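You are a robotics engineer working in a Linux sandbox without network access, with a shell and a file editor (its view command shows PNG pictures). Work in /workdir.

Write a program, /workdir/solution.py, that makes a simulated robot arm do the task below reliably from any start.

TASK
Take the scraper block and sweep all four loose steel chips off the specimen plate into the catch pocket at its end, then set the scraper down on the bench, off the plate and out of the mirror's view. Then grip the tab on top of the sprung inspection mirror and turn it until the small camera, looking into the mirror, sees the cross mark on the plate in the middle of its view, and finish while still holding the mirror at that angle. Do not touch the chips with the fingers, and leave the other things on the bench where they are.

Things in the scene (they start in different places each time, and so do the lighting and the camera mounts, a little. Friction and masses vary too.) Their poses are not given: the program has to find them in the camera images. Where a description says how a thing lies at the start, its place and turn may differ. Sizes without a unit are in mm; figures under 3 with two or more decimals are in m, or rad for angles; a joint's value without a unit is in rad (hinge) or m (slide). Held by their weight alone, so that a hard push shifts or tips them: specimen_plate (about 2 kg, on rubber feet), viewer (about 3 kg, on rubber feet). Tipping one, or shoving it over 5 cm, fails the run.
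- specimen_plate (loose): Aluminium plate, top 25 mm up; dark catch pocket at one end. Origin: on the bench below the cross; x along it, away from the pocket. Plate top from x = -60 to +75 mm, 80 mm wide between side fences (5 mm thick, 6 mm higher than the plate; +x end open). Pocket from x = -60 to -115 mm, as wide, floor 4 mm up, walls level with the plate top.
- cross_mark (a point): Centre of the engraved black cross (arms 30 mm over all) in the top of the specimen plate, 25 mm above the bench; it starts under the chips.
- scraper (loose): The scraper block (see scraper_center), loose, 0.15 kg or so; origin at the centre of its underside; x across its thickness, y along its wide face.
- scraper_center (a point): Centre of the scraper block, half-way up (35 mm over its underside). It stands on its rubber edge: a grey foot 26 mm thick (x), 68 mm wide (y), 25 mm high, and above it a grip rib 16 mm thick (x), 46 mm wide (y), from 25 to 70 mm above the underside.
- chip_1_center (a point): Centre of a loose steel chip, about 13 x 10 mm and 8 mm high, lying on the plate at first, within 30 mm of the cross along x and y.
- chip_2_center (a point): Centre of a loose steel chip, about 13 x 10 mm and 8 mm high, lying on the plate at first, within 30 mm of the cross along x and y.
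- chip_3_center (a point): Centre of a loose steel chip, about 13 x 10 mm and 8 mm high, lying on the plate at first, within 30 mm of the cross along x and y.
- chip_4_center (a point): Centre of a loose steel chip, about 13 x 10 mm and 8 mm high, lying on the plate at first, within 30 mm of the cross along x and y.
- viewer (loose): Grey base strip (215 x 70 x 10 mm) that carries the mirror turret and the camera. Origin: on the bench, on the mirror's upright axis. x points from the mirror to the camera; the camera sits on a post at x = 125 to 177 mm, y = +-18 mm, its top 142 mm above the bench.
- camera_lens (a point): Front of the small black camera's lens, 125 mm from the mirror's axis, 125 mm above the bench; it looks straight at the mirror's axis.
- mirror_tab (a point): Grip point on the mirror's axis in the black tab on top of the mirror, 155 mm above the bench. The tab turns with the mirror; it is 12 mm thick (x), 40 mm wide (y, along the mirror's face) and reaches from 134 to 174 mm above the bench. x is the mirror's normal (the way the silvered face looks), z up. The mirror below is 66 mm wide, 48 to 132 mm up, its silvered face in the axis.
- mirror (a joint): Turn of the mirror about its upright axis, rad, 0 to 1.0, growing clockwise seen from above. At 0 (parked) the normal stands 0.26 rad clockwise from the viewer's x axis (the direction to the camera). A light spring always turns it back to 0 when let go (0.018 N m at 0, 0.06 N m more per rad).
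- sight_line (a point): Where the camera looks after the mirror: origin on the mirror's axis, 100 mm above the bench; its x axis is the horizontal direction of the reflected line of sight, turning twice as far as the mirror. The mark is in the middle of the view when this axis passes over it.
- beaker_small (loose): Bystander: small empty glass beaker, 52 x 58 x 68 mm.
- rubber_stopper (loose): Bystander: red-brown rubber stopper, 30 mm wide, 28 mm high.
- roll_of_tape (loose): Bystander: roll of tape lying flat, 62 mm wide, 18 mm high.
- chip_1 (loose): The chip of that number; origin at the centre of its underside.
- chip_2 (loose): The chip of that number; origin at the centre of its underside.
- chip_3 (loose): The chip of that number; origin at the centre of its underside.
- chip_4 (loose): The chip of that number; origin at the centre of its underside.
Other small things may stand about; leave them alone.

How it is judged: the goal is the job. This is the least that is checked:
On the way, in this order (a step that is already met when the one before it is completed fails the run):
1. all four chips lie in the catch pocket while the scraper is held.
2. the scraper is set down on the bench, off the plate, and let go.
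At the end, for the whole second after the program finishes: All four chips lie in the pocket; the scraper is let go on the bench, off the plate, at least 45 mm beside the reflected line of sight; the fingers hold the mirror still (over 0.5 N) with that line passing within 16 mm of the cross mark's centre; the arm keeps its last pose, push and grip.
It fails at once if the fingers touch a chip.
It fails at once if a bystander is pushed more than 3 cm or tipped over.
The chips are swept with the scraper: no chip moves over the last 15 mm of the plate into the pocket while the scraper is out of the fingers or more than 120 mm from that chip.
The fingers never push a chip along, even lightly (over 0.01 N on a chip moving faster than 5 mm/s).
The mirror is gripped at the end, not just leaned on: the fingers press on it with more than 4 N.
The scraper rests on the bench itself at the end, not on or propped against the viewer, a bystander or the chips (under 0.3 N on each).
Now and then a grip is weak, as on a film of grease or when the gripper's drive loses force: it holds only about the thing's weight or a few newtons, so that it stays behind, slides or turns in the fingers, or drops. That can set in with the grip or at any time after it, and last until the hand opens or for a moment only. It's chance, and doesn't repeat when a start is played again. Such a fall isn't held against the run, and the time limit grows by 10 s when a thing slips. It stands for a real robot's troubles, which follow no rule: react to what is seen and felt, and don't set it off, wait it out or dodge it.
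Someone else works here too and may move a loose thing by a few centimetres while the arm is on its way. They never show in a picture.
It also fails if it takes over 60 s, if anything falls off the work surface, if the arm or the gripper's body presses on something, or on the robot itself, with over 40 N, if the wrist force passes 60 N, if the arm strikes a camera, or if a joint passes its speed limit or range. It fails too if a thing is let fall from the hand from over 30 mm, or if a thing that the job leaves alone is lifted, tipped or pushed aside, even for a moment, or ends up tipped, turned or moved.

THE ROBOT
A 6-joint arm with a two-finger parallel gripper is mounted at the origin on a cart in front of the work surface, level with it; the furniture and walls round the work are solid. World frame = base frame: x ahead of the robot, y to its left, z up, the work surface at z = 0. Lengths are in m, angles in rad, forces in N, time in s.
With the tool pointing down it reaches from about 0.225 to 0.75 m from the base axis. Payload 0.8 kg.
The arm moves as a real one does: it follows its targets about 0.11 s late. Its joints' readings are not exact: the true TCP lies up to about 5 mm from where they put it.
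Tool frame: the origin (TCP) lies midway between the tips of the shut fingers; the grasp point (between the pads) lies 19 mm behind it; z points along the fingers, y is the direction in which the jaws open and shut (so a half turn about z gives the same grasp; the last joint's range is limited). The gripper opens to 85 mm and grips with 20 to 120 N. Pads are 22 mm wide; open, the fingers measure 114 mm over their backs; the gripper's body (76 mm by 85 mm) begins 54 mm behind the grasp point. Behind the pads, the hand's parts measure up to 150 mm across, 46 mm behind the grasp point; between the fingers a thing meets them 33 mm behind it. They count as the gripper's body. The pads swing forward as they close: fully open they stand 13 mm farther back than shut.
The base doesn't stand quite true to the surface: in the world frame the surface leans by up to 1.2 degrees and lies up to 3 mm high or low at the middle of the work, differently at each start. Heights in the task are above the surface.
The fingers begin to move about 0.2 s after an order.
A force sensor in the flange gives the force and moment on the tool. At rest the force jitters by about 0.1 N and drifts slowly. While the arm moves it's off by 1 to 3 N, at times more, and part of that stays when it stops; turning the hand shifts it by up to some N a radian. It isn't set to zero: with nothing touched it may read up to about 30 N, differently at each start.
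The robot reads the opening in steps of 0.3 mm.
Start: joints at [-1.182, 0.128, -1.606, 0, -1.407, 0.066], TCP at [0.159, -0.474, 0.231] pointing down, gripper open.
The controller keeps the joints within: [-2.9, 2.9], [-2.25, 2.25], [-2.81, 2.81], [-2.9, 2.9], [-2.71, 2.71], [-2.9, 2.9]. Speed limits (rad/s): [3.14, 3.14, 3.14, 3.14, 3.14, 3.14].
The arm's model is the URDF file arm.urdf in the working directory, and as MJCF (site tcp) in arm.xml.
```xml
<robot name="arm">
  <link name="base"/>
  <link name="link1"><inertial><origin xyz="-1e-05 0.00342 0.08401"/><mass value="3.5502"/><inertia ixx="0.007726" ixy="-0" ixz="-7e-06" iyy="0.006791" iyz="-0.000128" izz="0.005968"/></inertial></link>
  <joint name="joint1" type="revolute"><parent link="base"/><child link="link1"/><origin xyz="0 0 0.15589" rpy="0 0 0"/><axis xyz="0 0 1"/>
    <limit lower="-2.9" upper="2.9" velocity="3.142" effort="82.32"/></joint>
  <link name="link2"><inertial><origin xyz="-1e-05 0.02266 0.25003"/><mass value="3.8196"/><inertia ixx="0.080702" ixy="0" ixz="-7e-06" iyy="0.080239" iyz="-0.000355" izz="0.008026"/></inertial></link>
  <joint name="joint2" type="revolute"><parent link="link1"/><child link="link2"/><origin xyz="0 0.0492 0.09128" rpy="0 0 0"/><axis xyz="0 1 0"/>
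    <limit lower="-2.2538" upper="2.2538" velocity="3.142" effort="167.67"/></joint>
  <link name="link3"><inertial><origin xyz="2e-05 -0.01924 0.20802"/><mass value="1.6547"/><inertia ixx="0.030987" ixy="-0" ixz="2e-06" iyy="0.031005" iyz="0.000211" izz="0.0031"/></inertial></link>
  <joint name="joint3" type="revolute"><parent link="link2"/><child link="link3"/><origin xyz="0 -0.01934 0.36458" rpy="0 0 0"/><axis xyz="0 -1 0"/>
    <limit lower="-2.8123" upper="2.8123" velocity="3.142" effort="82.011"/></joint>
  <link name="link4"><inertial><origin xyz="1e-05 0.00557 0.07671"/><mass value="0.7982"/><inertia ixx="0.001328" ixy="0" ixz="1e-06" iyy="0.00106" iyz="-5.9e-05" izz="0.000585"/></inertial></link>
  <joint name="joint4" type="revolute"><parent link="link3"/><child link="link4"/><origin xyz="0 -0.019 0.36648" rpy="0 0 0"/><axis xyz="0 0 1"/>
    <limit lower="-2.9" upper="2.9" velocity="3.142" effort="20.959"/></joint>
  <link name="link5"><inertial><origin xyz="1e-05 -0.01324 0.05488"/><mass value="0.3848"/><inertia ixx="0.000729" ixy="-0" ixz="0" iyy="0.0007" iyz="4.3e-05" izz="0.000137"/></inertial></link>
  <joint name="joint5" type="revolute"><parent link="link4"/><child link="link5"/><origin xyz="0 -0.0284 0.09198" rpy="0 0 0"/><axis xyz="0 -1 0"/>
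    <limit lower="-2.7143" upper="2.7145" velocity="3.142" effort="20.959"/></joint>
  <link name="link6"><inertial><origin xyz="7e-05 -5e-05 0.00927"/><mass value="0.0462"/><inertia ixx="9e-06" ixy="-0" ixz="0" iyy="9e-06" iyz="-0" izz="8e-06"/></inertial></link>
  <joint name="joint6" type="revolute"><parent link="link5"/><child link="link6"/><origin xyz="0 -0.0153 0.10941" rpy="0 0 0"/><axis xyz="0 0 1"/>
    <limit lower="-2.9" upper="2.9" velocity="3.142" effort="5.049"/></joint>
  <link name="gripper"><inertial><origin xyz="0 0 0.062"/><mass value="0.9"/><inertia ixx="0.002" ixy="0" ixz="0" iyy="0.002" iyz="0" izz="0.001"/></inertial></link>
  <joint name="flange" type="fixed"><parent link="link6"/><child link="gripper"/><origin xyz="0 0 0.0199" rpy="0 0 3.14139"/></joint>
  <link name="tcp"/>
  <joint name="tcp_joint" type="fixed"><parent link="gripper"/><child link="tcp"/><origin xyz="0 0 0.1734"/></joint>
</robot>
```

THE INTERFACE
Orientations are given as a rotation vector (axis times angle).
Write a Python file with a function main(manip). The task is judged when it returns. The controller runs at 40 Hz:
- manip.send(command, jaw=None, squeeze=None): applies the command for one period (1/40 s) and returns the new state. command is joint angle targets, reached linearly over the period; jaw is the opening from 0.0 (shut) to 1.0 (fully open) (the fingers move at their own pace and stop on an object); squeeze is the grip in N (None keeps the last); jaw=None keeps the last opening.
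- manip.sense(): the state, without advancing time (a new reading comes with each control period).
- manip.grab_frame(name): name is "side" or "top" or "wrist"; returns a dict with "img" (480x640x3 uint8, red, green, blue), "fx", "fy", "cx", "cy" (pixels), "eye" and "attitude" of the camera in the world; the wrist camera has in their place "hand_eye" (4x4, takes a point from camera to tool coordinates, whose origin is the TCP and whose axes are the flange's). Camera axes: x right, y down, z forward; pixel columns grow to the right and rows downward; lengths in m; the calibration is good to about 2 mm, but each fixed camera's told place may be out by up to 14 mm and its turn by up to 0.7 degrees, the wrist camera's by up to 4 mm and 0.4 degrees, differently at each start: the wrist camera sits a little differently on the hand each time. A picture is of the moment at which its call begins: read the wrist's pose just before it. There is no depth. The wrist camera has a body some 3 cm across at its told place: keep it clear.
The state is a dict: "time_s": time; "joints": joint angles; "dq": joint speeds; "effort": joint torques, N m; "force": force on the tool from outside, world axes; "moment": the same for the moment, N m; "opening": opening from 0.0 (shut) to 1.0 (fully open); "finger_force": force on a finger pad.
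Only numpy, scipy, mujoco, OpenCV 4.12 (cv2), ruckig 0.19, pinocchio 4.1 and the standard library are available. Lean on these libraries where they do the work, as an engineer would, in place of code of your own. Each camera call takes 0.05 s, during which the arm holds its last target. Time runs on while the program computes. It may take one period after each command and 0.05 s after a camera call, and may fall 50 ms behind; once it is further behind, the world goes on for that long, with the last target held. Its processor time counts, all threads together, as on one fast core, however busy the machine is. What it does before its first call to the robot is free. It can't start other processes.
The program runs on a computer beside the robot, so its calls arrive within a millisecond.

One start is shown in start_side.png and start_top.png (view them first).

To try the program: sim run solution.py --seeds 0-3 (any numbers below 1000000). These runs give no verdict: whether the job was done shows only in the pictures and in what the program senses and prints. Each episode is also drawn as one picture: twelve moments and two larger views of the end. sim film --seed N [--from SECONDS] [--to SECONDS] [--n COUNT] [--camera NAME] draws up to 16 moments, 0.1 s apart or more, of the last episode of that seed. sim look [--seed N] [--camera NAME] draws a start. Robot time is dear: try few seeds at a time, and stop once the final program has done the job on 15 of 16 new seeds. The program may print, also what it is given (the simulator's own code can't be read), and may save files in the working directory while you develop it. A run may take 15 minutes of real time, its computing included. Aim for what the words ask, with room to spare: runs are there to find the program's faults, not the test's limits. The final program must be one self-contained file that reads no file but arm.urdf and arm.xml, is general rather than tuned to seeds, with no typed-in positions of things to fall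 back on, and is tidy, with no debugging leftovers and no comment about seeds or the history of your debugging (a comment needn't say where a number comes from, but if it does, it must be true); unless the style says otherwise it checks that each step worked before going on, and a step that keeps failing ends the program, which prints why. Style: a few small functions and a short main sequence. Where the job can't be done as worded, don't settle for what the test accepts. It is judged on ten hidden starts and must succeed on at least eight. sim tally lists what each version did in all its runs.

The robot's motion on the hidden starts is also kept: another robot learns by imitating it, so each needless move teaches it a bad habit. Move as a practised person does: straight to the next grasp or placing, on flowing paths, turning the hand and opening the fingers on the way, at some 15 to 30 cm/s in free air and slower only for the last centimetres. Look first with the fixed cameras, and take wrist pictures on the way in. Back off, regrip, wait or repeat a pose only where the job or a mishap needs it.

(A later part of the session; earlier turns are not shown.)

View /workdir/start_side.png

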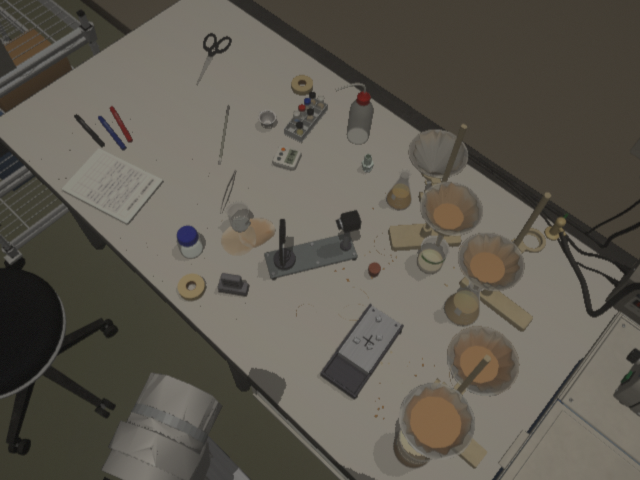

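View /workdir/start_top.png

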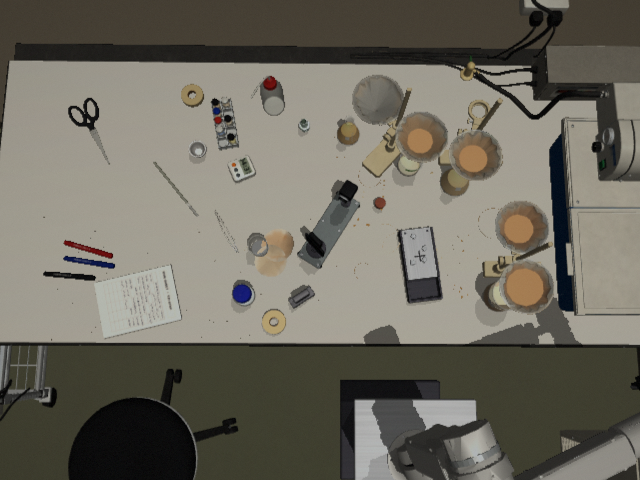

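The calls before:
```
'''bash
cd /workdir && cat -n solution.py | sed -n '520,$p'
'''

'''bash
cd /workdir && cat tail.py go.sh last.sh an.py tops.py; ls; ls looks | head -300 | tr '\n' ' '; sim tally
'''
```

```text
   520	        goal = np.array([old if new is None else new for old, new in zip(self.goal, [*xy, z, yaw, lean])])
   521	        self.strokes.append(Stroke(self.time, goal - self.goal, speed))
   522	        self.goal = goal
   523	
   524	    def brake(self):
   525	        """Come smoothly to rest."""
   526	        here, self.least_grip = self.ordered(), 0.0
   527	        self.strokes = [Stroke(self.time, (self.ordered(1e-3) - here) / 1e-3)]
   528	        self.goal = here + self.strokes[0].left(self.time)
   529	        self.wait(self.time_left() + 0.1)
   530	
   531	    def stay(self):
   532	        """Stop where the hand really is, so that it presses no further."""
   533	        self.strokes, self.goal[:3] = [], self.hand[:3, 3]
   534	        self.goal[3] = nearest(heading(self.hand), self.goal[3], 2 * np.pi)
   535	
   536	    def step(self, lead=0.0):
   537	        """One control period. Raises a Mishap if a grip has given way."""
   538	        self.state = self.manip.sense()
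   539	        self.strokes = [stroke for stroke in self.strokes if stroke.end > self.time]
   540	        self.joints = self.inverse(hand_frame(*self.ordered(PERIOD + lead)))
   541	        self.state = self.manip.send(self.joints, self.jaw, SQUEEZE)
   542	        self.recent_forces.append(self.state["force"])
   543	        if self.state["finger_force"] < 1:
   544	            self.free_forces.append((heading(self.hand), complex(*self.state["force"][:2])))
   545	        self.weak_steps = self.weak_steps + 1 if self.state["finger_force"] < self.least_grip else 0
   546	        if self.weak_steps >= 3:
   547	            raise Mishap("the grip gave way")
   548	
   549	    def run(self, until=lambda: False, early=0.0):
   550	        """Go on until the condition holds (True) or the strokes have only `early` seconds left (False)."""
   551	        while not until():
   552	            if self.time_left() <= early:
   553	                return False
   554	            self.step()
   555	        return True
   556	
   557	    def wait(self, seconds, until=lambda: False):
   558	        end = self.time + seconds
   559	        while self.time < end - 1e-6 and not until():
   560	            self.step()
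   561	
   562	    def feeler(self):
   563	        """A function for the force on the hand from now on, less the part of the offset that turns with it."""
   564	        yaws, forces = (np.array(column) for column in zip(*self.free_forces))
   565	        turning = np.linalg.lstsq(np.c_[np.exp(1j * yaws), np.ones(len(yaws))], forces, rcond=0.02)[0][0]
   566	
   567	        def corrected(force):
   568	            offset = turning * np.exp(1j * heading(self.hand))
   569	            return force - [offset.real, offset.imag, 0]
   570	
   571	        zero = corrected(np.mean(self.recent_forces, axis=0))
   572	        return lambda: corrected(self.state["force"]) - zero
   573	
   574	    def look(self):
   575	        """A wrist picture in passing: the target runs ahead just before it, as it is held while it is taken."""
   576	        self.step(lead=PERIOD / 2)
   577	        self.step(lead=PERIOD)
   578	        hand, blocks = self.hand, finger_blocks(self.gap)
   579	        shot = self.manip.grab_frame("wrist")
   580	        if abs(self.state["opening"] - JAW_READY) < 0.01:
   581	            self.calibrate(shot)
   582	        if self.in_hand is not None:
   583	            x, _, z = self.in_hand[:3, 3] / MM
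   584	            blocks += [(x - 36, x + 36, -15, 15, z - 27, z + 1), (x - 25, x + 25, -10, 10, z - 72, z - 27)]
   585	        return View(shot, hand @ frame(*self.camera_shift, 0) @ shot["hand_eye"], hand, blocks)
   586	
   587	    def sight(self, name, find):
   588	        """Look until find(view) gives something, as a picture may be blurred or taken too soon."""
   589	        for _ in range(4):
   590	            found = find(self.look())
   591	            if found is not None:
   592	                return found
   593	            self.wait(0.1)
   594	        raise Mishap(f"the wrist camera does not show {name}")
   595	
   596	    def calibrate(self, shot):
   597	        """Find how the wrist camera sits on the hand from where it shows the pads; the clearest picture counts."""
   598	        pads, match = fit(PADS, View(shot, shot["hand_eye"]), np.eye(4), SHIFT, (20, 10, 5, 3))
   599	        if match > self.pads_match:
   600	            self.tab_load = None                                # feeler for the load on the mirror's tab
   601	        self.camera_shift, self.pads_match = -pads[:3, 3], match
   602	
   603	    def come_down(self, z):
   604	        """The last centimetres to a grasp; stops if the hand meets anything."""
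   605	        self.run(self.lined_up)
   606	        felt = self.feeler()
   607	        self.move(z=z, speed=NEAR)
   608	        if self.run(lambda: np.linalg.norm(felt()) > 12, early=0.15):
   609	            self.stay()
   610	            raise Mishap("the hand met something on the way down")
   611	
   612	    def touch_down(self, z):
   613	        """Lower what is held until it touches, expected at the hand's height z; returns where it did, or None."""
   614	        felt = self.feeler()
   615	        self.move(z=z + 3 * MM, speed=NEAR)
   616	        if not self.run(lambda: felt()[2] > 8, early=0.25):
   617	            felt = self.feeler()
   618	            self.run(lambda: felt()[2] > 3.3, early=0.1)
   619	            self.move(z=z - 14 * MM, speed=TOUCH)
   620	            if not self.run(lambda: felt()[2] > 3.3):
   621	                return None
   622	        self.stay()
   623	        return self.goal[2]
   624	
   625	    def grip(self, thickness):
   626	        """Close on something of a known thickness; a weak grip is let go and taken again."""
   627	        for _ in range(2):
   628	            self.jaw = 0.0
   629	            self.wait(0.7, lambda: self.state["finger_force"] > 0.6 * SQUEEZE)
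   630	            self.wait(0.05)
   631	            between = abs(self.gap - thickness) < 3 * MM
   632	            if between and self.firm:
   633	                self.least_grip = WEAK
   634	                return
   635	            self.release()
   636	            if not between:
   637	                break
   638	        raise Mishap("the fingers did not get a firm grip")
   639	
   640	    def release(self):
   641	        self.jaw, self.least_grip = JAW_READY, 0.0
   642	        self.wait(1.0, lambda: self.gap > 28 * MM)
   643	        if self.gap < 28 * MM:
   644	            raise Failure("the fingers do not open")
   645	
   646	
   647	# ---------------------------------------------------------------- the scraper
   648	
   649	def sweep_yaw(scene):
   650	    """Jaws along the plate, with the wrist camera on the viewer's side of it."""
   651	    return heading(scene.plate) + scene.side * np.pi / 2
   652	
   653	
   654	def rib_yaw(scene, near):
   655	    """Of the two ways to grip the rib, the one closer to a yaw, unless the mirror or the last joint forbids it."""
   656	    place = scene.scraper[:2, 3]
   657	    bearing = np.arctan2(place[1], place[0])
   658	
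   659	    def cost(yaw):
   660	        camera = apply(hand_frame(*place, 0, yaw), WRIST_CAMERA)[:2]
   661	        crowding = max(0.06 - np.linalg.norm(camera - scene.viewer[:2, 3]), 0)
   662	        return abs(yaw - near) + 600 * crowding + 100 * (abs(yaw - bearing) > 2.7)
   663	
   664	    return min(nearest(heading(scene.scraper) + np.pi / 2, bearing) + np.pi * np.array([-1, 0, 1]), key=cost)
   665	
   666	
   667	def fly_in(arm, scene):
   668	    """Keep off the bench, in front of the tall glassware, until abreast of the plate; then make for the scraper."""
   669	    yaw = rib_yaw(scene, sweep_yaw(scene) - 0.4)
   670	    arm.move([scene.edge, scene.plate[1, 3]], CRUISE_Z, (arm.goal[3] + yaw) / 2)
   671	    arm.run(early=0.45)
   672	    arm.move(scene.scraper[:2, 3], yaw=yaw)
   673	
   674	
   675	def aim_at_rib(arm, scene):
   676	    """Find the scraper and steer over its rib; returns the height at which to grip."""
   677	    scene.scraper = arm.sight("the scraper", lambda view: locate(SCRAPER, view, scene.scraper, 0.07, 0.6))
   678	    scene.level_with(scene.scraper)
   679	    rib = apply(scene.scraper, [0, 0, RIB_GRIP_Z])
   680	    arm.move(rib[:2], yaw=rib_yaw(scene, arm.goal[3]))
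   681	    return rib[2]
   682	
   683	
   684	def pick_scraper(arm, scene):
   685	    """Come down on the scraper from above it and grip its rib."""
   686	    arm.run(early=0.4)
   687	    arm.move(z=scene.scraper[2, 3] + HOVER_Z, speed=0.2)
   688	    arm.wait(0.1)
   689	    aim_at_rib(arm, scene)
   690	    arm.run(early=0.25)
   691	    arm.come_down(aim_at_rib(arm, scene))
   692	    arm.grip(16 * MM)
   693	    pose = np.linalg.inv(arm.hand) @ scene.scraper
   694	    up = unit(pose[:3, 2] * [1, 0, 1])      # the pads centre the scraper and square it up
   695	    pose[:3, :3], pose[1, 3] = np.c_[[0, 1, 0], np.cross(up, [0, 1, 0]), up], 0
   696	    arm.in_hand = pose
   697	
   698	
   699	def measure_hold(arm, view):
   700	    """Check the scraper's pose in the hand against a picture; returns whether it is confirmed or found anew."""
   701	    view, expected = View(view.shot, view.pose, view.hand, finger_blocks(arm.gap)), view.hand @ arm.in_hand
   702	    pose, match = fit(HELD, view, expected, IN_JAWS, (12, 6, 3))
   703	    if match < 0.975:
   704	        if fit(HELD, view, expected, FIXED, (3,))[1] > 0.76:
   705	            return True
   706	        slid = [expected @ moved([0, 0, 50 * MM - drop, tilt, 0, 0]) @ frame(0, 0, -50 * MM, 0)
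   707	                for drop in (0, 12 * MM, 24 * MM) for tilt in (-0.25, 0, 0.25)]
   708	        pose, match = best_fit(HELD, view, slid, IN_JAWS, (16, 6, 3))
   709	    if match >= 0.975:
   710	        arm.in_hand = np.linalg.inv(view.hand) @ pose
   711	    return match >= 0.975
   712	
   713	
   714	def hang(arm):
   715	    """How far the scraper's lowest corner hangs below the fingertips."""
   716	    return arm.in_hand[2, 3] + 34 * MM * abs(arm.in_hand[2, 1])
   717	
   718	
   719	def sits_well(arm):
   720	    """Whether the scraper is deep and straight enough in the fingers to sweep with."""
   721	    return hang(arm) < RIB_GRIP_Z + 12 * MM and abs(arm.in_hand[2, 1]) < 0.05
   722	
   723	
   724	def carry(arm, scene, to, yaw, lean=0.0):
   725	    """Take the scraper nearly to a place, round the mirror if that is in the way, watching it for slipping."""
   726	    def travel(early):
   727	        while arm.time_left() > early + 0.4:
   728	            arm.wait(0.25)
   729	            measure_hold(arm, arm.look())
   730	            if hang(arm) > hung + 7 * MM:
   731	                raise Mishap("the scraper is sliding out of the fingers")
   732	            arm.run(early=max(early, arm.time_left() - 0.3))
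   733	        arm.run(early=early)
   734	
   735	    start, hung = arm.goal[:2], hang(arm)
   736	    via = scene.detour(start, to)
   737	    z = scene.bench(start) + hung + (LOW_LIFT if scene.clear(start, via) and scene.clear(via, to) else HIGH_LIFT)
   738	    arm.move(z=max(z, arm.goal[2]))
   739	    arm.run(lambda: arm.ordered()[2] > z - 30 * MM)
   740	    if np.linalg.norm(via - to) > 0.02:
   741	        arm.move(via, yaw=(arm.goal[3] + yaw) / 2, lean=0.0)
   742	        travel(0.4)
   743	    arm.move(to, yaw=yaw, lean=lean)
   744	    travel(0.3)
   745	
   746	
   747	def put_down(arm, scene, place):
   748	    """Stand the scraper on the bench at a place and let go."""
   749	    if np.linalg.norm(place - arm.goal[:2]) > 10 * MM or abs(arm.goal[4]) > 0.01:
   750	        carry(arm, scene, place, arm.goal[3])
   751	    expected = scene.bench(place) + hang(arm)
   752	    touched = arm.touch_down(expected)
   753	    print("touch", touched and 1e3 * (touched - expected), place)  # DEV
   754	    if touched is None or touched > expected + 8 * MM:
   755	        scene.avoid(place)
   756	        raise Mishap("the scraper did not come down on the bench")
   757	    scene.scraper, arm.in_hand = arm.hand @ arm.in_hand, None
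   758	    arm.release()
   759	
   760	
   761	def recover_scraper(arm, scene, swept):
   762	    """Go on if the scraper is still held well. Otherwise stand it somewhere safe, let go and find it again."""
   763	    arm.brake()
   764	    if arm.in_hand is not None and arm.gap > 13 * MM:
   765	        if measure_hold(arm, arm.look()) and arm.firm and (swept or sits_well(arm)):
   766	            arm.least_grip = WEAK
   767	            return
   768	        arm.least_grip = 1.0
   769	        put_down(arm, scene, scene.free_place(arm.goal[:2], swept))
   770	        if swept:
   771	            return
   772	    arm.in_hand = None
   773	    arm.release()
   774	    arm.move(z=0.17 if abs(arm.goal[4]) < 0.01 else 0.12)
   775	    arm.run(early=0.2)
   776	
   777	    def anywhere(view):
   778	        levels = (frame(*arm.goal[:2], scene.bench(arm.goal[:2]) + z, 0) for z in (0, PLATE_TOP))
   779	        return next((pose for guess in levels if (pose := locate(SCRAPER, view, guess, 0.1, np.pi / 2)) is not None), None)
   780	
   781	    scene.scraper = arm.sight("the scraper standing upright", anywhere)
   782	
   783	
   784	def fetch_scraper(arm, scene):
   785	    """Pick the scraper up, unless it is in the hand."""
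   786	    if arm.in_hand is None:
   787	        arm.move(scene.scraper[:2, 3], yaw=rib_yaw(scene, arm.goal[3]), lean=0.0)
   788	        pick_scraper(arm, scene)
   789	
   790	
   791	def park_scraper(arm, scene):
   792	    """Leave the scraper on the bench, off the plate and out of the mirror's view."""
   793	    place = scene.scraper[:2, 3]
   794	    if arm.in_hand is None and scene.off_sight(place) > 0.085 and scene.open_bench(place):
   795	        return
   796	    fetch_scraper(arm, scene)
   797	    put_down(arm, scene, scene.free_place(arm.goal[:2], True))
   798	
   799	
   800	# ---------------------------------------------------------------- the sweep
   801	
   802	def blade(arm, scene):
   803	    """The middle of the scraper's front edge, in the tool frame."""
   804	    return apply(arm.in_hand, [-scene.side * 13 * MM, 0, 0])
   805	
   806	
   807	def blade_x(arm, scene):
   808	    """Where that edge is along the plate."""
   809	    return apply(np.linalg.inv(scene.plate) @ arm.hand, blade(arm, scene))[0]
   810	
   811	
   812	def over_plate(arm, scene, x, lean=LEAN):
   813	    """The hand's pose that sets the scraper's front edge across the plate at x."""
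   814	    turn = sweep_yaw(scene), -scene.side * lean
   815	    return np.r_[apply(scene.plate, [x, 0, PLATE_TOP]) - apply(hand_frame(0, 0, 0, *turn), blade(arm, scene)), turn]
   816	
   817	
   818	def aim_at_plate(arm, scene):
   819	    """Find the plate and the scraper in one picture and steer over the open end; returns the picture."""
   820	    def both(view):
   821	        plate = locate(PLATE, view, scene.plate, 0.06, 0.25)
   822	        if plate is None or not view.sees(apply(plate, [[0, 0, PLATE_TOP]]))[0]:
   823	            return None
   824	        scene.place_plate(plate)
   825	        return view
   826	
   827	    view = arm.sight("the plate", both)
   828	    measure_hold(arm, view)
   829	    start = over_plate(arm, scene, SWEEP_FROM)
   830	    arm.move(start[:2], start[2] + 16 * MM, start[3])
   831	    return view
   832	
   833	
   834	def approach_plate(arm, scene):
   835	    """Bring the scraper to just above the plate's open end; returns a picture of the plate from there."""
   836	    short = over_plate(arm, scene, SWEEP_FROM - 20 * MM)    # not past the end until the wrist camera has seen it
   837	    carry(arm, scene, short[:2], *short[3:])
   838	    arm.run(early=0.25)
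   839	    aim_at_plate(arm, scene)
   840	    arm.run(early=0.22)
   841	    view = aim_at_plate(arm, scene)
   842	    if not sits_well(arm):
   843	        raise Mishap("the scraper has shifted in the fingers")
   844	    return view
   845	
   846	
   847	def land(arm, scene):
   848	    arm.least_grip = 1.0    # on the plate even a weak grip will do
   849	    arm.run(lambda: np.linalg.norm((arm.goal - arm.ordered())[:2]) < 2 * MM)
   850	    expected = over_plate(arm, scene, SWEEP_FROM)[2]
   851	    touched = arm.touch_down(expected)
   852	    print("land", touched and 1e3 * (touched - expected))  # DEV
   853	    if touched is None or touched > expected + 5 * MM:
   854	        raise Mishap("the scraper did not land on the plate")
   855	
   856	
   857	def regrip_on_plate(arm, scene):
   858	    """Stand the scraper on the plate by the pocket and take a fresh grip."""
   859	    upright = over_plate(arm, scene, SWEEP_TO + 12 * MM, lean=0.0)
   860	    height = arm.goal[2] + upright[2] - over_plate(arm, scene, SWEEP_TO)[2]
   861	    arm.move(upright[:2], height, lean=0.0, speed=NEAR)
   862	    arm.run()
   863	    arm.release()
   864	    arm.grip(16 * MM)
   865	
   866	
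   867	def skim(arm, scene, felt):
   868	    """Skim the plate up to the pocket and lift off; returns whether a chip seems to be left behind."""
   869	    def push_to(x):
   870	        while arm.time_left() > 0.12 and blade_x(arm, scene) > x:
   871	            arm.step()
   872	            if felt()[2] > 4.5:
   873	                arm.goal[2] += 0.1 * MM
   874	            if np.linalg.norm(felt()[:2]) > 16:
   875	                arm.stay()
   876	                arm.move(z=arm.goal[2] + 20 * MM, speed=NEAR)
   877	                arm.run()
   878	                raise Mishap("the scraper jammed")
   879	
   880	    def chip_behind():
   881	        behind = blade_x(arm, scene) + 26 * MM
   882	        return chips_on_plate(arm.look(), scene.plate, behind)
   883	
   884	    start, end = over_plate(arm, scene, SWEEP_FROM), over_plate(arm, scene, SWEEP_TO)
   885	    arm.goal[2] += SKIM
   886	    arm.move(end[:2], arm.goal[2] + end[2] - start[2], speed=SWEEP)
   887	    push_to(-10 * MM)
   888	    missed = chip_behind()
   889	    push_to(SWEEP_TO)
   890	    if not arm.firm:
   891	        regrip_on_plate(arm, scene)
   892	    arm.least_grip = WEAK
   893	    arm.move(z=arm.goal[2] + 35 * MM)
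   894	    arm.run(early=0.3)
   895	    return chip_behind() or missed
   896	
   897	
   898	def sweep_chips(arm, scene):
   899	    """Sweep until the plate is clear."""
   900	    fetch_scraper(arm, scene)
   901	    for attempt in range(3):
   902	        view = approach_plate(arm, scene)
   903	        # A shadow can pass for a chip, so one that seemed left behind is looked for again from here.
   904	        if attempt and not chips_on_plate(view, scene.plate, -58 * MM):
   905	            return
   906	        felt = arm.feeler()
   907	        land(arm, scene)
   908	        if not skim(arm, scene, felt):
   909	            return
   910	    raise Failure("a chip stays on the plate")
   911	
   912	
   913	# ---------------------------------------------------------------- the mirror
   914	
   915	def aim_at_tab(arm, scene):
   916	    """Find the viewer and its parked mirror and steer over the tab; returns the height at which to grip."""
   917	    def find(view):
   918	        viewer = locate(VIEWER, view, scene.viewer, 0.07, 0.2)
   919	        mirror = None if viewer is None else locate(MIRROR, view, viewer @ frame(0, 0, 0, -PARKED), 0.01, 0, ON_AXIS)
   920	        return None if mirror is None else (viewer, mirror)
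   921	
   922	    scene.viewer, mirror = arm.sight("the mirror", find)
   923	    arm.move(apply(mirror, [0, 0, 160 * MM])[:2], yaw=tab_yaw(arm, heading(mirror)))
   924	    return mirror[2, 3] + TAB_GRIP_Z
   925	
   926	
   927	def tab_yaw(arm, normal):
   928	    """The hand's yaw that has the jaws along a mirror's normal."""
   929	    return nearest(normal + np.pi / 2, arm.goal[3])
   930	
   931	
   932	def grip_tab(arm, scene):
   933	    """Rise, pass over the mirror and grip its tab."""
   934	    arm.move(z=CRUISE_Z + 0.015)
   935	    arm.run(lambda: arm.ordered()[2] > 0.11)
   936	    bearing = np.arctan2(scene.viewer[1, 3], scene.viewer[0, 3])
   937	    arm.move(scene.viewer[:2, 3], yaw=nearest(heading(scene.viewer) - PARKED + np.pi / 2, bearing))
   938	    arm.run(early=0.4)
   939	    arm.move(z=0.195, speed=NEAR)
   940	    arm.wait(0.12)
   941	    aim_at_tab(arm, scene)
   942	    arm.run(early=0.25)
   943	    arm.come_down(aim_at_tab(arm, scene))
   944	    arm.tab_load = arm.feeler()
   945	    arm.grip(12 * MM)
   946	
   947	
   948	def turn_tab(arm, normal):
   949	    """Turn the mirror, giving way sideways so as not to lean on the viewer."""
   950	    arm.move(yaw=tab_yaw(arm, normal), speed=NEAR)
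   951	    end = arm.time + arm.time_left() + 0.2
   952	    while arm.time < end:
   953	        arm.step()
   954	        load = arm.tab_load()[:2]
   955	        arm.goal[:2] += 0.015 * MM * unit(load) * np.clip(np.linalg.norm(load) - 1.5, 0, 10)
   956	
   957	
   958	def wanted_normal(scene):
   959	    """The mirror's normal halves the angle between the camera and the cross."""
   960	    to_cross, camera = scene.cross[:2] - scene.viewer[:2, 3], heading(scene.viewer)
   961	    return (camera + nearest(np.arctan2(to_cross[1], to_cross[0]), camera, 2 * np.pi)) / 2
   962	
   963	
   964	def aim_error(arm, scene, normal):
   965	    """From a wrist picture, the turn that the mirror, held at about this normal, still lacks."""
   966	    view = arm.look()
   967	    viewer, match = fit(VIEWER, view, frame(*scene.viewer[:3, 3], heading(scene.viewer)), FREE, (9, 5, 3))
   968	    if match > 0.7:
   969	        scene.viewer = viewer
   970	    mirror, match = fit(MIRROR, view, frame(*view.hand[:2, 3], scene.viewer[2, 3], normal), ON_AXIS, (9, 5, 3))
   971	    return wanted_normal(scene) - (heading(mirror) if match > 0.7 else normal)
   972	
   973	
   974	def aim_mirror(arm, scene):
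   975	    if not arm.least_grip:
   976	        grip_tab(arm, scene)
   977	    normal = wanted_normal(scene)
   978	    for _ in range(3):
   979	        turn_tab(arm, normal - PAD_TWIST)
   980	        error = aim_error(arm, scene, normal)
   981	        miss = 2 * abs(error) * np.linalg.norm(scene.cross[:2] - scene.viewer[:2, 3])
   982	        print("miss", 1e3 * miss, np.degrees([normal, error]), arm.tab_load(), arm.gap)  # DEV
   983	        if miss < AIM_LIMIT:
   984	            arm.wait(0.1)
   985	            if not arm.firm:
   986	                raise Mishap("the grip gave way")
   987	            return
   988	        normal += error
   989	    raise Failure("the line of sight does not settle on the cross")
   990	
   991	
   992	def recover_mirror(arm, scene):
   993	    """Go on if the tab is still held firmly. Otherwise turn it back, so that it does not snap, and grip again."""
   994	    held = arm.least_grip > 0
   995	    arm.brake()
   996	    if held and arm.firm:
   997	        arm.least_grip = WEAK
   998	    elif held:
   999	        turn_tab(arm, heading(scene.viewer) - PARKED)
  1000	        arm.release()
  1001	        arm.grip(12 * MM)
  1002	
  1003	
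  1004	# ---------------------------------------------------------------- main sequence
  1005	
  1006	def insist(step, recover, arm, scene):
  1007	    """Do a step, recovering from mishaps; give up when they keep coming."""
  1008	    for attempt in range(TRIES):
  1009	        try:
  1010	            if attempt:
  1011	                recover(arm, scene)
  1012	            return step(arm, scene)
  1013	        except Mishap as mishap:
  1014	            print(f"{arm.time:.1f} s: {mishap}.")
  1015	    raise Failure(f"{step.__name__} went wrong {TRIES} times")
  1016	
  1017	
  1018	def main(manip):
  1019	    arm = Arm(manip)
  1020	    try:
  1021	        scene = Scene(manip.grab_frame("top"))
  1022	        arm.step()
  1023	        fly_in(arm, scene)
  1024	        insist(sweep_chips, partial(recover_scraper, swept=False), arm, scene)
  1025	        insist(park_scraper, partial(recover_scraper, swept=True), arm, scene)
  1026	        insist(aim_mirror, recover_mirror, arm, scene)
  1027	        print("Done: the plate is clear, the scraper is put away and the mirror is held on the cross.")
  1028	    except Failure as failure:
  1029	        print(f"Stopped: {failure}.")
  1030	        arm.stay()
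```

```text

import pickle as _pk, os as _os, time as _tm
_main=main
class _Rec:
    def __init__(s,m): s.m=m;s.log=[];s.fr=[];s.ev=[]
    def sense(s): return s.m.sense()
    def send(s,q,j=None,f=None):
        st=s.m.send(q,j,f);s.log.append((np.array(q),j,st));return st
    def grab_frame(s,n):
        st=s.m.sense();f=s.m.grab_frame(n);f['s']=st;f['name']=n;f['k']=len(s.fr);s.fr.append(f);return f
def _d(T): return ' '.join('%7.1f'%v for v in np.r_[T[:3,3]*1e3,np.degrees([heading(T),T[0,2],T[1,2]])]) if T is not None else None
def main(manip):
    global fit
    r=_Rec(manip);names={id(v):k for k,v in globals().items() if isinstance(v,Model)}
    _fit=fit
    def fit(model,view,guess,slack,reaches):
        T,q=_fit(model,view,guess,slack,reaches)
        r.ev.append((names[id(model)],view.shot['k'],view.pose,view.hand,view.blocks,guess,T,q));return T,q
    try: _main(r)
    finally:
        t=manip.sense()['time_s']
        for n in('top','side','wrist'): r.grab_frame(n)
        key='%.4f_%.4f'%tuple(r.fr[0]['eye'][:2]);name='r%d'%(_tm.time()*1e3%1e9)
        _pk.dump((r.log,r.fr,r.ev),open('/workdir/data/%s.pkl'%name,'wb'));print('REC',name,'t=%.1f'%t)
cat solution.py tail.py > dev.py; sim run dev.py --seeds $1 | tee -a runs.txt
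for f in $(grep REC runs.txt | tail -$1 | awk '{print $2}'); do echo $f; python3 an.py $f; cp m.png data/$f.png; cp p.png data/${f}_p.png; done
import sys,pickle,cv2,numpy as np,mujoco
import solution as S
from solution import *
from explore import fk
np.set_printoptions(precision=2,suppress=True,linewidth=200)
def d(T): return ' '.join('%7.1f'%v for v in np.r_[T[:3,3]*1e3,np.degrees([heading(T),T[0,2],T[1,2]])])
def load(n): return pickle.load(open(f'data/{n}.pkl','rb'))
def best(ev):
    b={}
    for e in ev:
        if (e[0],e[1]) not in b or e[7]>b[e[0],e[1]][7]: b[e[0],e[1]]=e
    return list(b.values())
def show(n,out='m.png'):
    log,fr,ev=load(n);ims={f['k']:(255*(f['img']/220.).clip(0,1)**.7).astype(np.uint8) for f in fr}
    for name,k,pose,hand,blocks,g,T,q in best(ev):
        print('%-8s %2d t=%5.2f'%(name,k,fr[k]['s']['time_s']),d(T),'q=%.2f'%q, 'rel '+d(np.linalg.inv(g)@T) if name in('HELD',) else 'tab %s'%(apply(T,[0,0,.155])*1e3) if name=='MIRROR' else '')
        v=View(fr[k],pose,hand,blocks/MM);M=getattr(S,name)
        for p in v.project(apply(T,M.outline(T,v)[0])): cv2.circle(ims[k],tuple(np.rint(p).astype(int).tolist()),0,(0,255,0))
    L=list(ims.values())
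    for k,i in enumerate(L): cv2.putText(i,'%d t=%.1f'%(k,fr[k]['s']['time_s']),(5,20),0,.7,(255,255,0),2)
    while len(L)%4: L.append(L[0]*0)
    cv2.imwrite(out,np.vstack([np.hstack(L[i:i+4]) for i in range(0,len(L),4)])[...,::-1])
def plot(n,out='p.png'):
    log,fr,ev=load(n);t=np.array([s['time_s'] for _,_,s in log]);P=np.array([fk(s['joints'])[0] for _,_,s in log]);F=np.array([s['force'] for _,_,s in log])
    v=np.r_[0,np.linalg.norm(np.diff(P,axis=0),axis=1)/np.diff(t)]
    rows=[('speed,z',[v,P[:,2]],0,.45),('force',list((F-np.median(F,0)).T),-15,15),('finger N, gap mm',[[s['finger_force'] for _,_,s in log],[s['opening']*85 for _,_,s in log]],0,90)]
    im=np.full((900,1800,3),255,np.uint8);k=1780/t[-1]
    for x in range(int(t[-1])+1): cv2.line(im,(int(x*k),0),(int(x*k),900),(220,)*3);cv2.putText(im,str(x),(int(x*k),895),0,.5,(0,0,0))
    for r,(nm,ys,lo,hi) in enumerate(rows):
        cv2.putText(im,f'{nm} {lo}..{hi}',(5,r*300+15),0,.5,(0,0,0))
        for j in range(7): cv2.line(im,(0,r*300+290-j*48),(1800,r*300+290-j*48),(220,)*3)
        for y,c in zip(ys,[(0,0,220),(0,150,0),(220,0,0)]): cv2.polylines(im,[np.c_[t*k,r*300+290-(np.array(y)-lo)/(hi-lo)*288].astype(np.int32)],False,c)
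    cv2.imwrite(out,im);print('gaps',[(round(a,2),round(b,3)) for a,b in zip(t.tolist(),np.diff(t).tolist()) if b>.08])
if __name__=='__main__': show(sys.argv[1]);plot(sys.argv[1])
from an import *
import glob,time
cal=dict(pickle.load(open('data/ex0.pkl','rb'))[1][0]);ims=[]
_fit=S.fit;rec=[]
def fit2(m,*a):
    r=_fit(m,*a);rec.append((m,*r));return r
S.fit=fit2
files=[f'looks/top_{s}.png' for s in range(2,60)]+sorted(glob.glob('looks/n_*'))
for f in files:
    rec.clear();shot=dict(cal,img=cv2.imread(f)[...,::-1].copy())
    try: sc=Scene(shot)
    except Failure as e: print(f,e);continue
    o=[]
    for M,T in((PLATE,sc.plate),(VIEWER,sc.viewer),(SCRAPER,sc.scraper)):
        qs=[(q,np.linalg.norm(t[:2,3]-T[:2,3])) for m,t,q in rec if m is M];o+=[max([q for q,dd in qs if dd<.02]),max([0]+[q for q,dd in qs if dd>.02])]
    o=np.array(o);start=apply(sc.plate,[.07,0,0])[:2];end=apply(sc.plate,[-.06,0,0])[:2]
    p=sc.free_place(end,True);via=sc.detour(sc.scraper[:2,3],start);room=sc.room.ravel()[np.linalg.norm(sc.places-p,axis=2).argmin()]
    v=sc.cross[:2]-sc.viewer[:2,3];th=np.degrees((heading(sc.viewer)-np.arctan2(v[1],v[0]))/2-.26)
    flag=(o[::2]-o[1::2]).min()<.15 or o[::2].min()<.8 or room<.06 or not -45<np.degrees(heading(sc.viewer))<-15 or th<3 or not .27<sc.edge<.335
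    if flag: print(f,o,'room %.3f edge %.3f th %.1f'%(room,sc.edge,th),d(sc.viewer))
    im=sc.map.copy();im[sc.room==0]=im[sc.room==0]//2+np.array([0,0,120],np.uint8)
    px=lambda a:tuple(np.rint((a[::-1]-sc.places[0,0][::-1])/sc.CELL).astype(int).tolist())
    low=sc.clear(sc.scraper[:2,3],via) and sc.clear(via,start)
    cv2.polylines(im,[np.array([px(sc.scraper[:2,3]),px(via),px(start)])],False,(0,255,0) if low else (255,255,0));cv2.circle(im,px(p),12,(255,0,0),1);cv2.line(im,px(sc.viewer[:2,3]),px(sc.cross[:2]),(255,0,255))
    im=np.ascontiguousarray(im[50:210,140:380][::-1,::-1]);cv2.putText(im,f[6:-4],(2,12),0,.4,(255,0,0));ims.append(im)
ims+=[ims[0]*0]*(128-len(ims))
for k in(0,1): cv2.imwrite(f'm{k}.png',np.vstack([np.hstack(ims[k*64+i*8:k*64+i*8+8]) for i in range(8)])[...,::-1])
aimchk.py
an.py
arm.urdf
arm.xml
chips.py
clr.py
data
dev.py
dims.py
dims2.py
dims3.py
explore.py
go.sh
held.py
last.sh
last.txt
looks
m.png
m0.png
m1.png
m2.png
m3.png
p.png
pad2.py
padv.py
pics
probe.py
rect.py
refit.py
runs.txt
solution.py
start_side.png
start_top.png
t1.py
t2.py
t3.py
t4.py
t5.py
tail.py
tops.py
vis.py
n_100.png n_101.png n_102.png n_103.png n_104.png n_105.png n_106.png n_107.png n_108.png n_109.png n_110.png n_111.png n_112.png n_113.png n_114.png n_115.png n_116.png n_117.png n_118.png n_119.png n_120.png n_121.png n_122.png n_123.png n_124.png n_125.png n_126.png n_127.png n_128.png n_129.png n_130.png n_131.png n_132.png n_133.png n_134.png n_135.png n_136.png n_137.png n_138.png n_139.png n_140.png n_141.png n_142.png n_143.png n_144.png n_145.png n_146.png n_147.png n_148.png n_149.png n_150.png n_151.png n_152.png n_153.png n_154.png n_155.png n_156.png n_157.png n_158.png n_159.png top_1.png top_10.png top_11.png top_12.png top_13.png top_14.png top_15.png top_16.png top_17.png top_18.png top_19.png top_2.png top_20.png top_21.png top_22.png top_23.png top_24.png top_25.png top_26.png top_27.png top_28.png top_29.png top_3.png top_30.png top_31.png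 top_32.png top_33.png top_34.png top_35.png top_36.png top_37.png top_38.png top_39.png top_4.png top_40.png top_41.png top_42.png top_43.png top_44.png top_45.png top_46.png top_47.png top_48.png top_49.png top_5.png top_50.png top_51.png top_52.png top_53.png top_54.png top_55.png top_56.png top_57.png top_58.png top_59.png top_6.png top_7.png top_8.png top_9.png version 1, probe.py: 2 runs, on seeds 0-1; peak wrist force 0 N, highest fall 0 mm, largest shift of a thing to be left alone 0 mm
version 2, explore.py: 1 runs, on seeds 0; peak wrist force 2 N, highest fall 0 mm, largest shift of a thing to be left alone 0 mm
version 3, dev.py: 1 runs, on seeds 0; peak wrist force 30 N, highest fall 6 mm, largest shift of a thing to be left alone 0 mm
version 4, dev.py: 6 runs, on seeds 1-6; peak wrist force 16 N, highest fall 6 mm, largest shift of a thing to be left alone 0 mm
version 5, dev.py: 6 runs, on seeds 1,4,6,34,37,48; peak wrist force 9 N, highest fall 8 mm, largest shift of a thing to be left alone 0 mm
version 6, dev.py: 6 runs, on seeds 1,4,6,32,35,46; peak wrist force 12 N, highest fall 8 mm, largest shift of a thing to be left alone 0 mm
version 7, dev.py: 8 runs, on seeds 7-11,20,32,50; peak wrist force 42 N, highest fall 7 mm, largest shift of a thing to be left alone 0 mm
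version 8, dev.py: 6 runs, on seeds 7,10,12,25,27-28; peak wrist force 12 N, highest fall 7 mm, largest shift of a thing to be left alone 0 mm
The program as it stands hasn't run.
```

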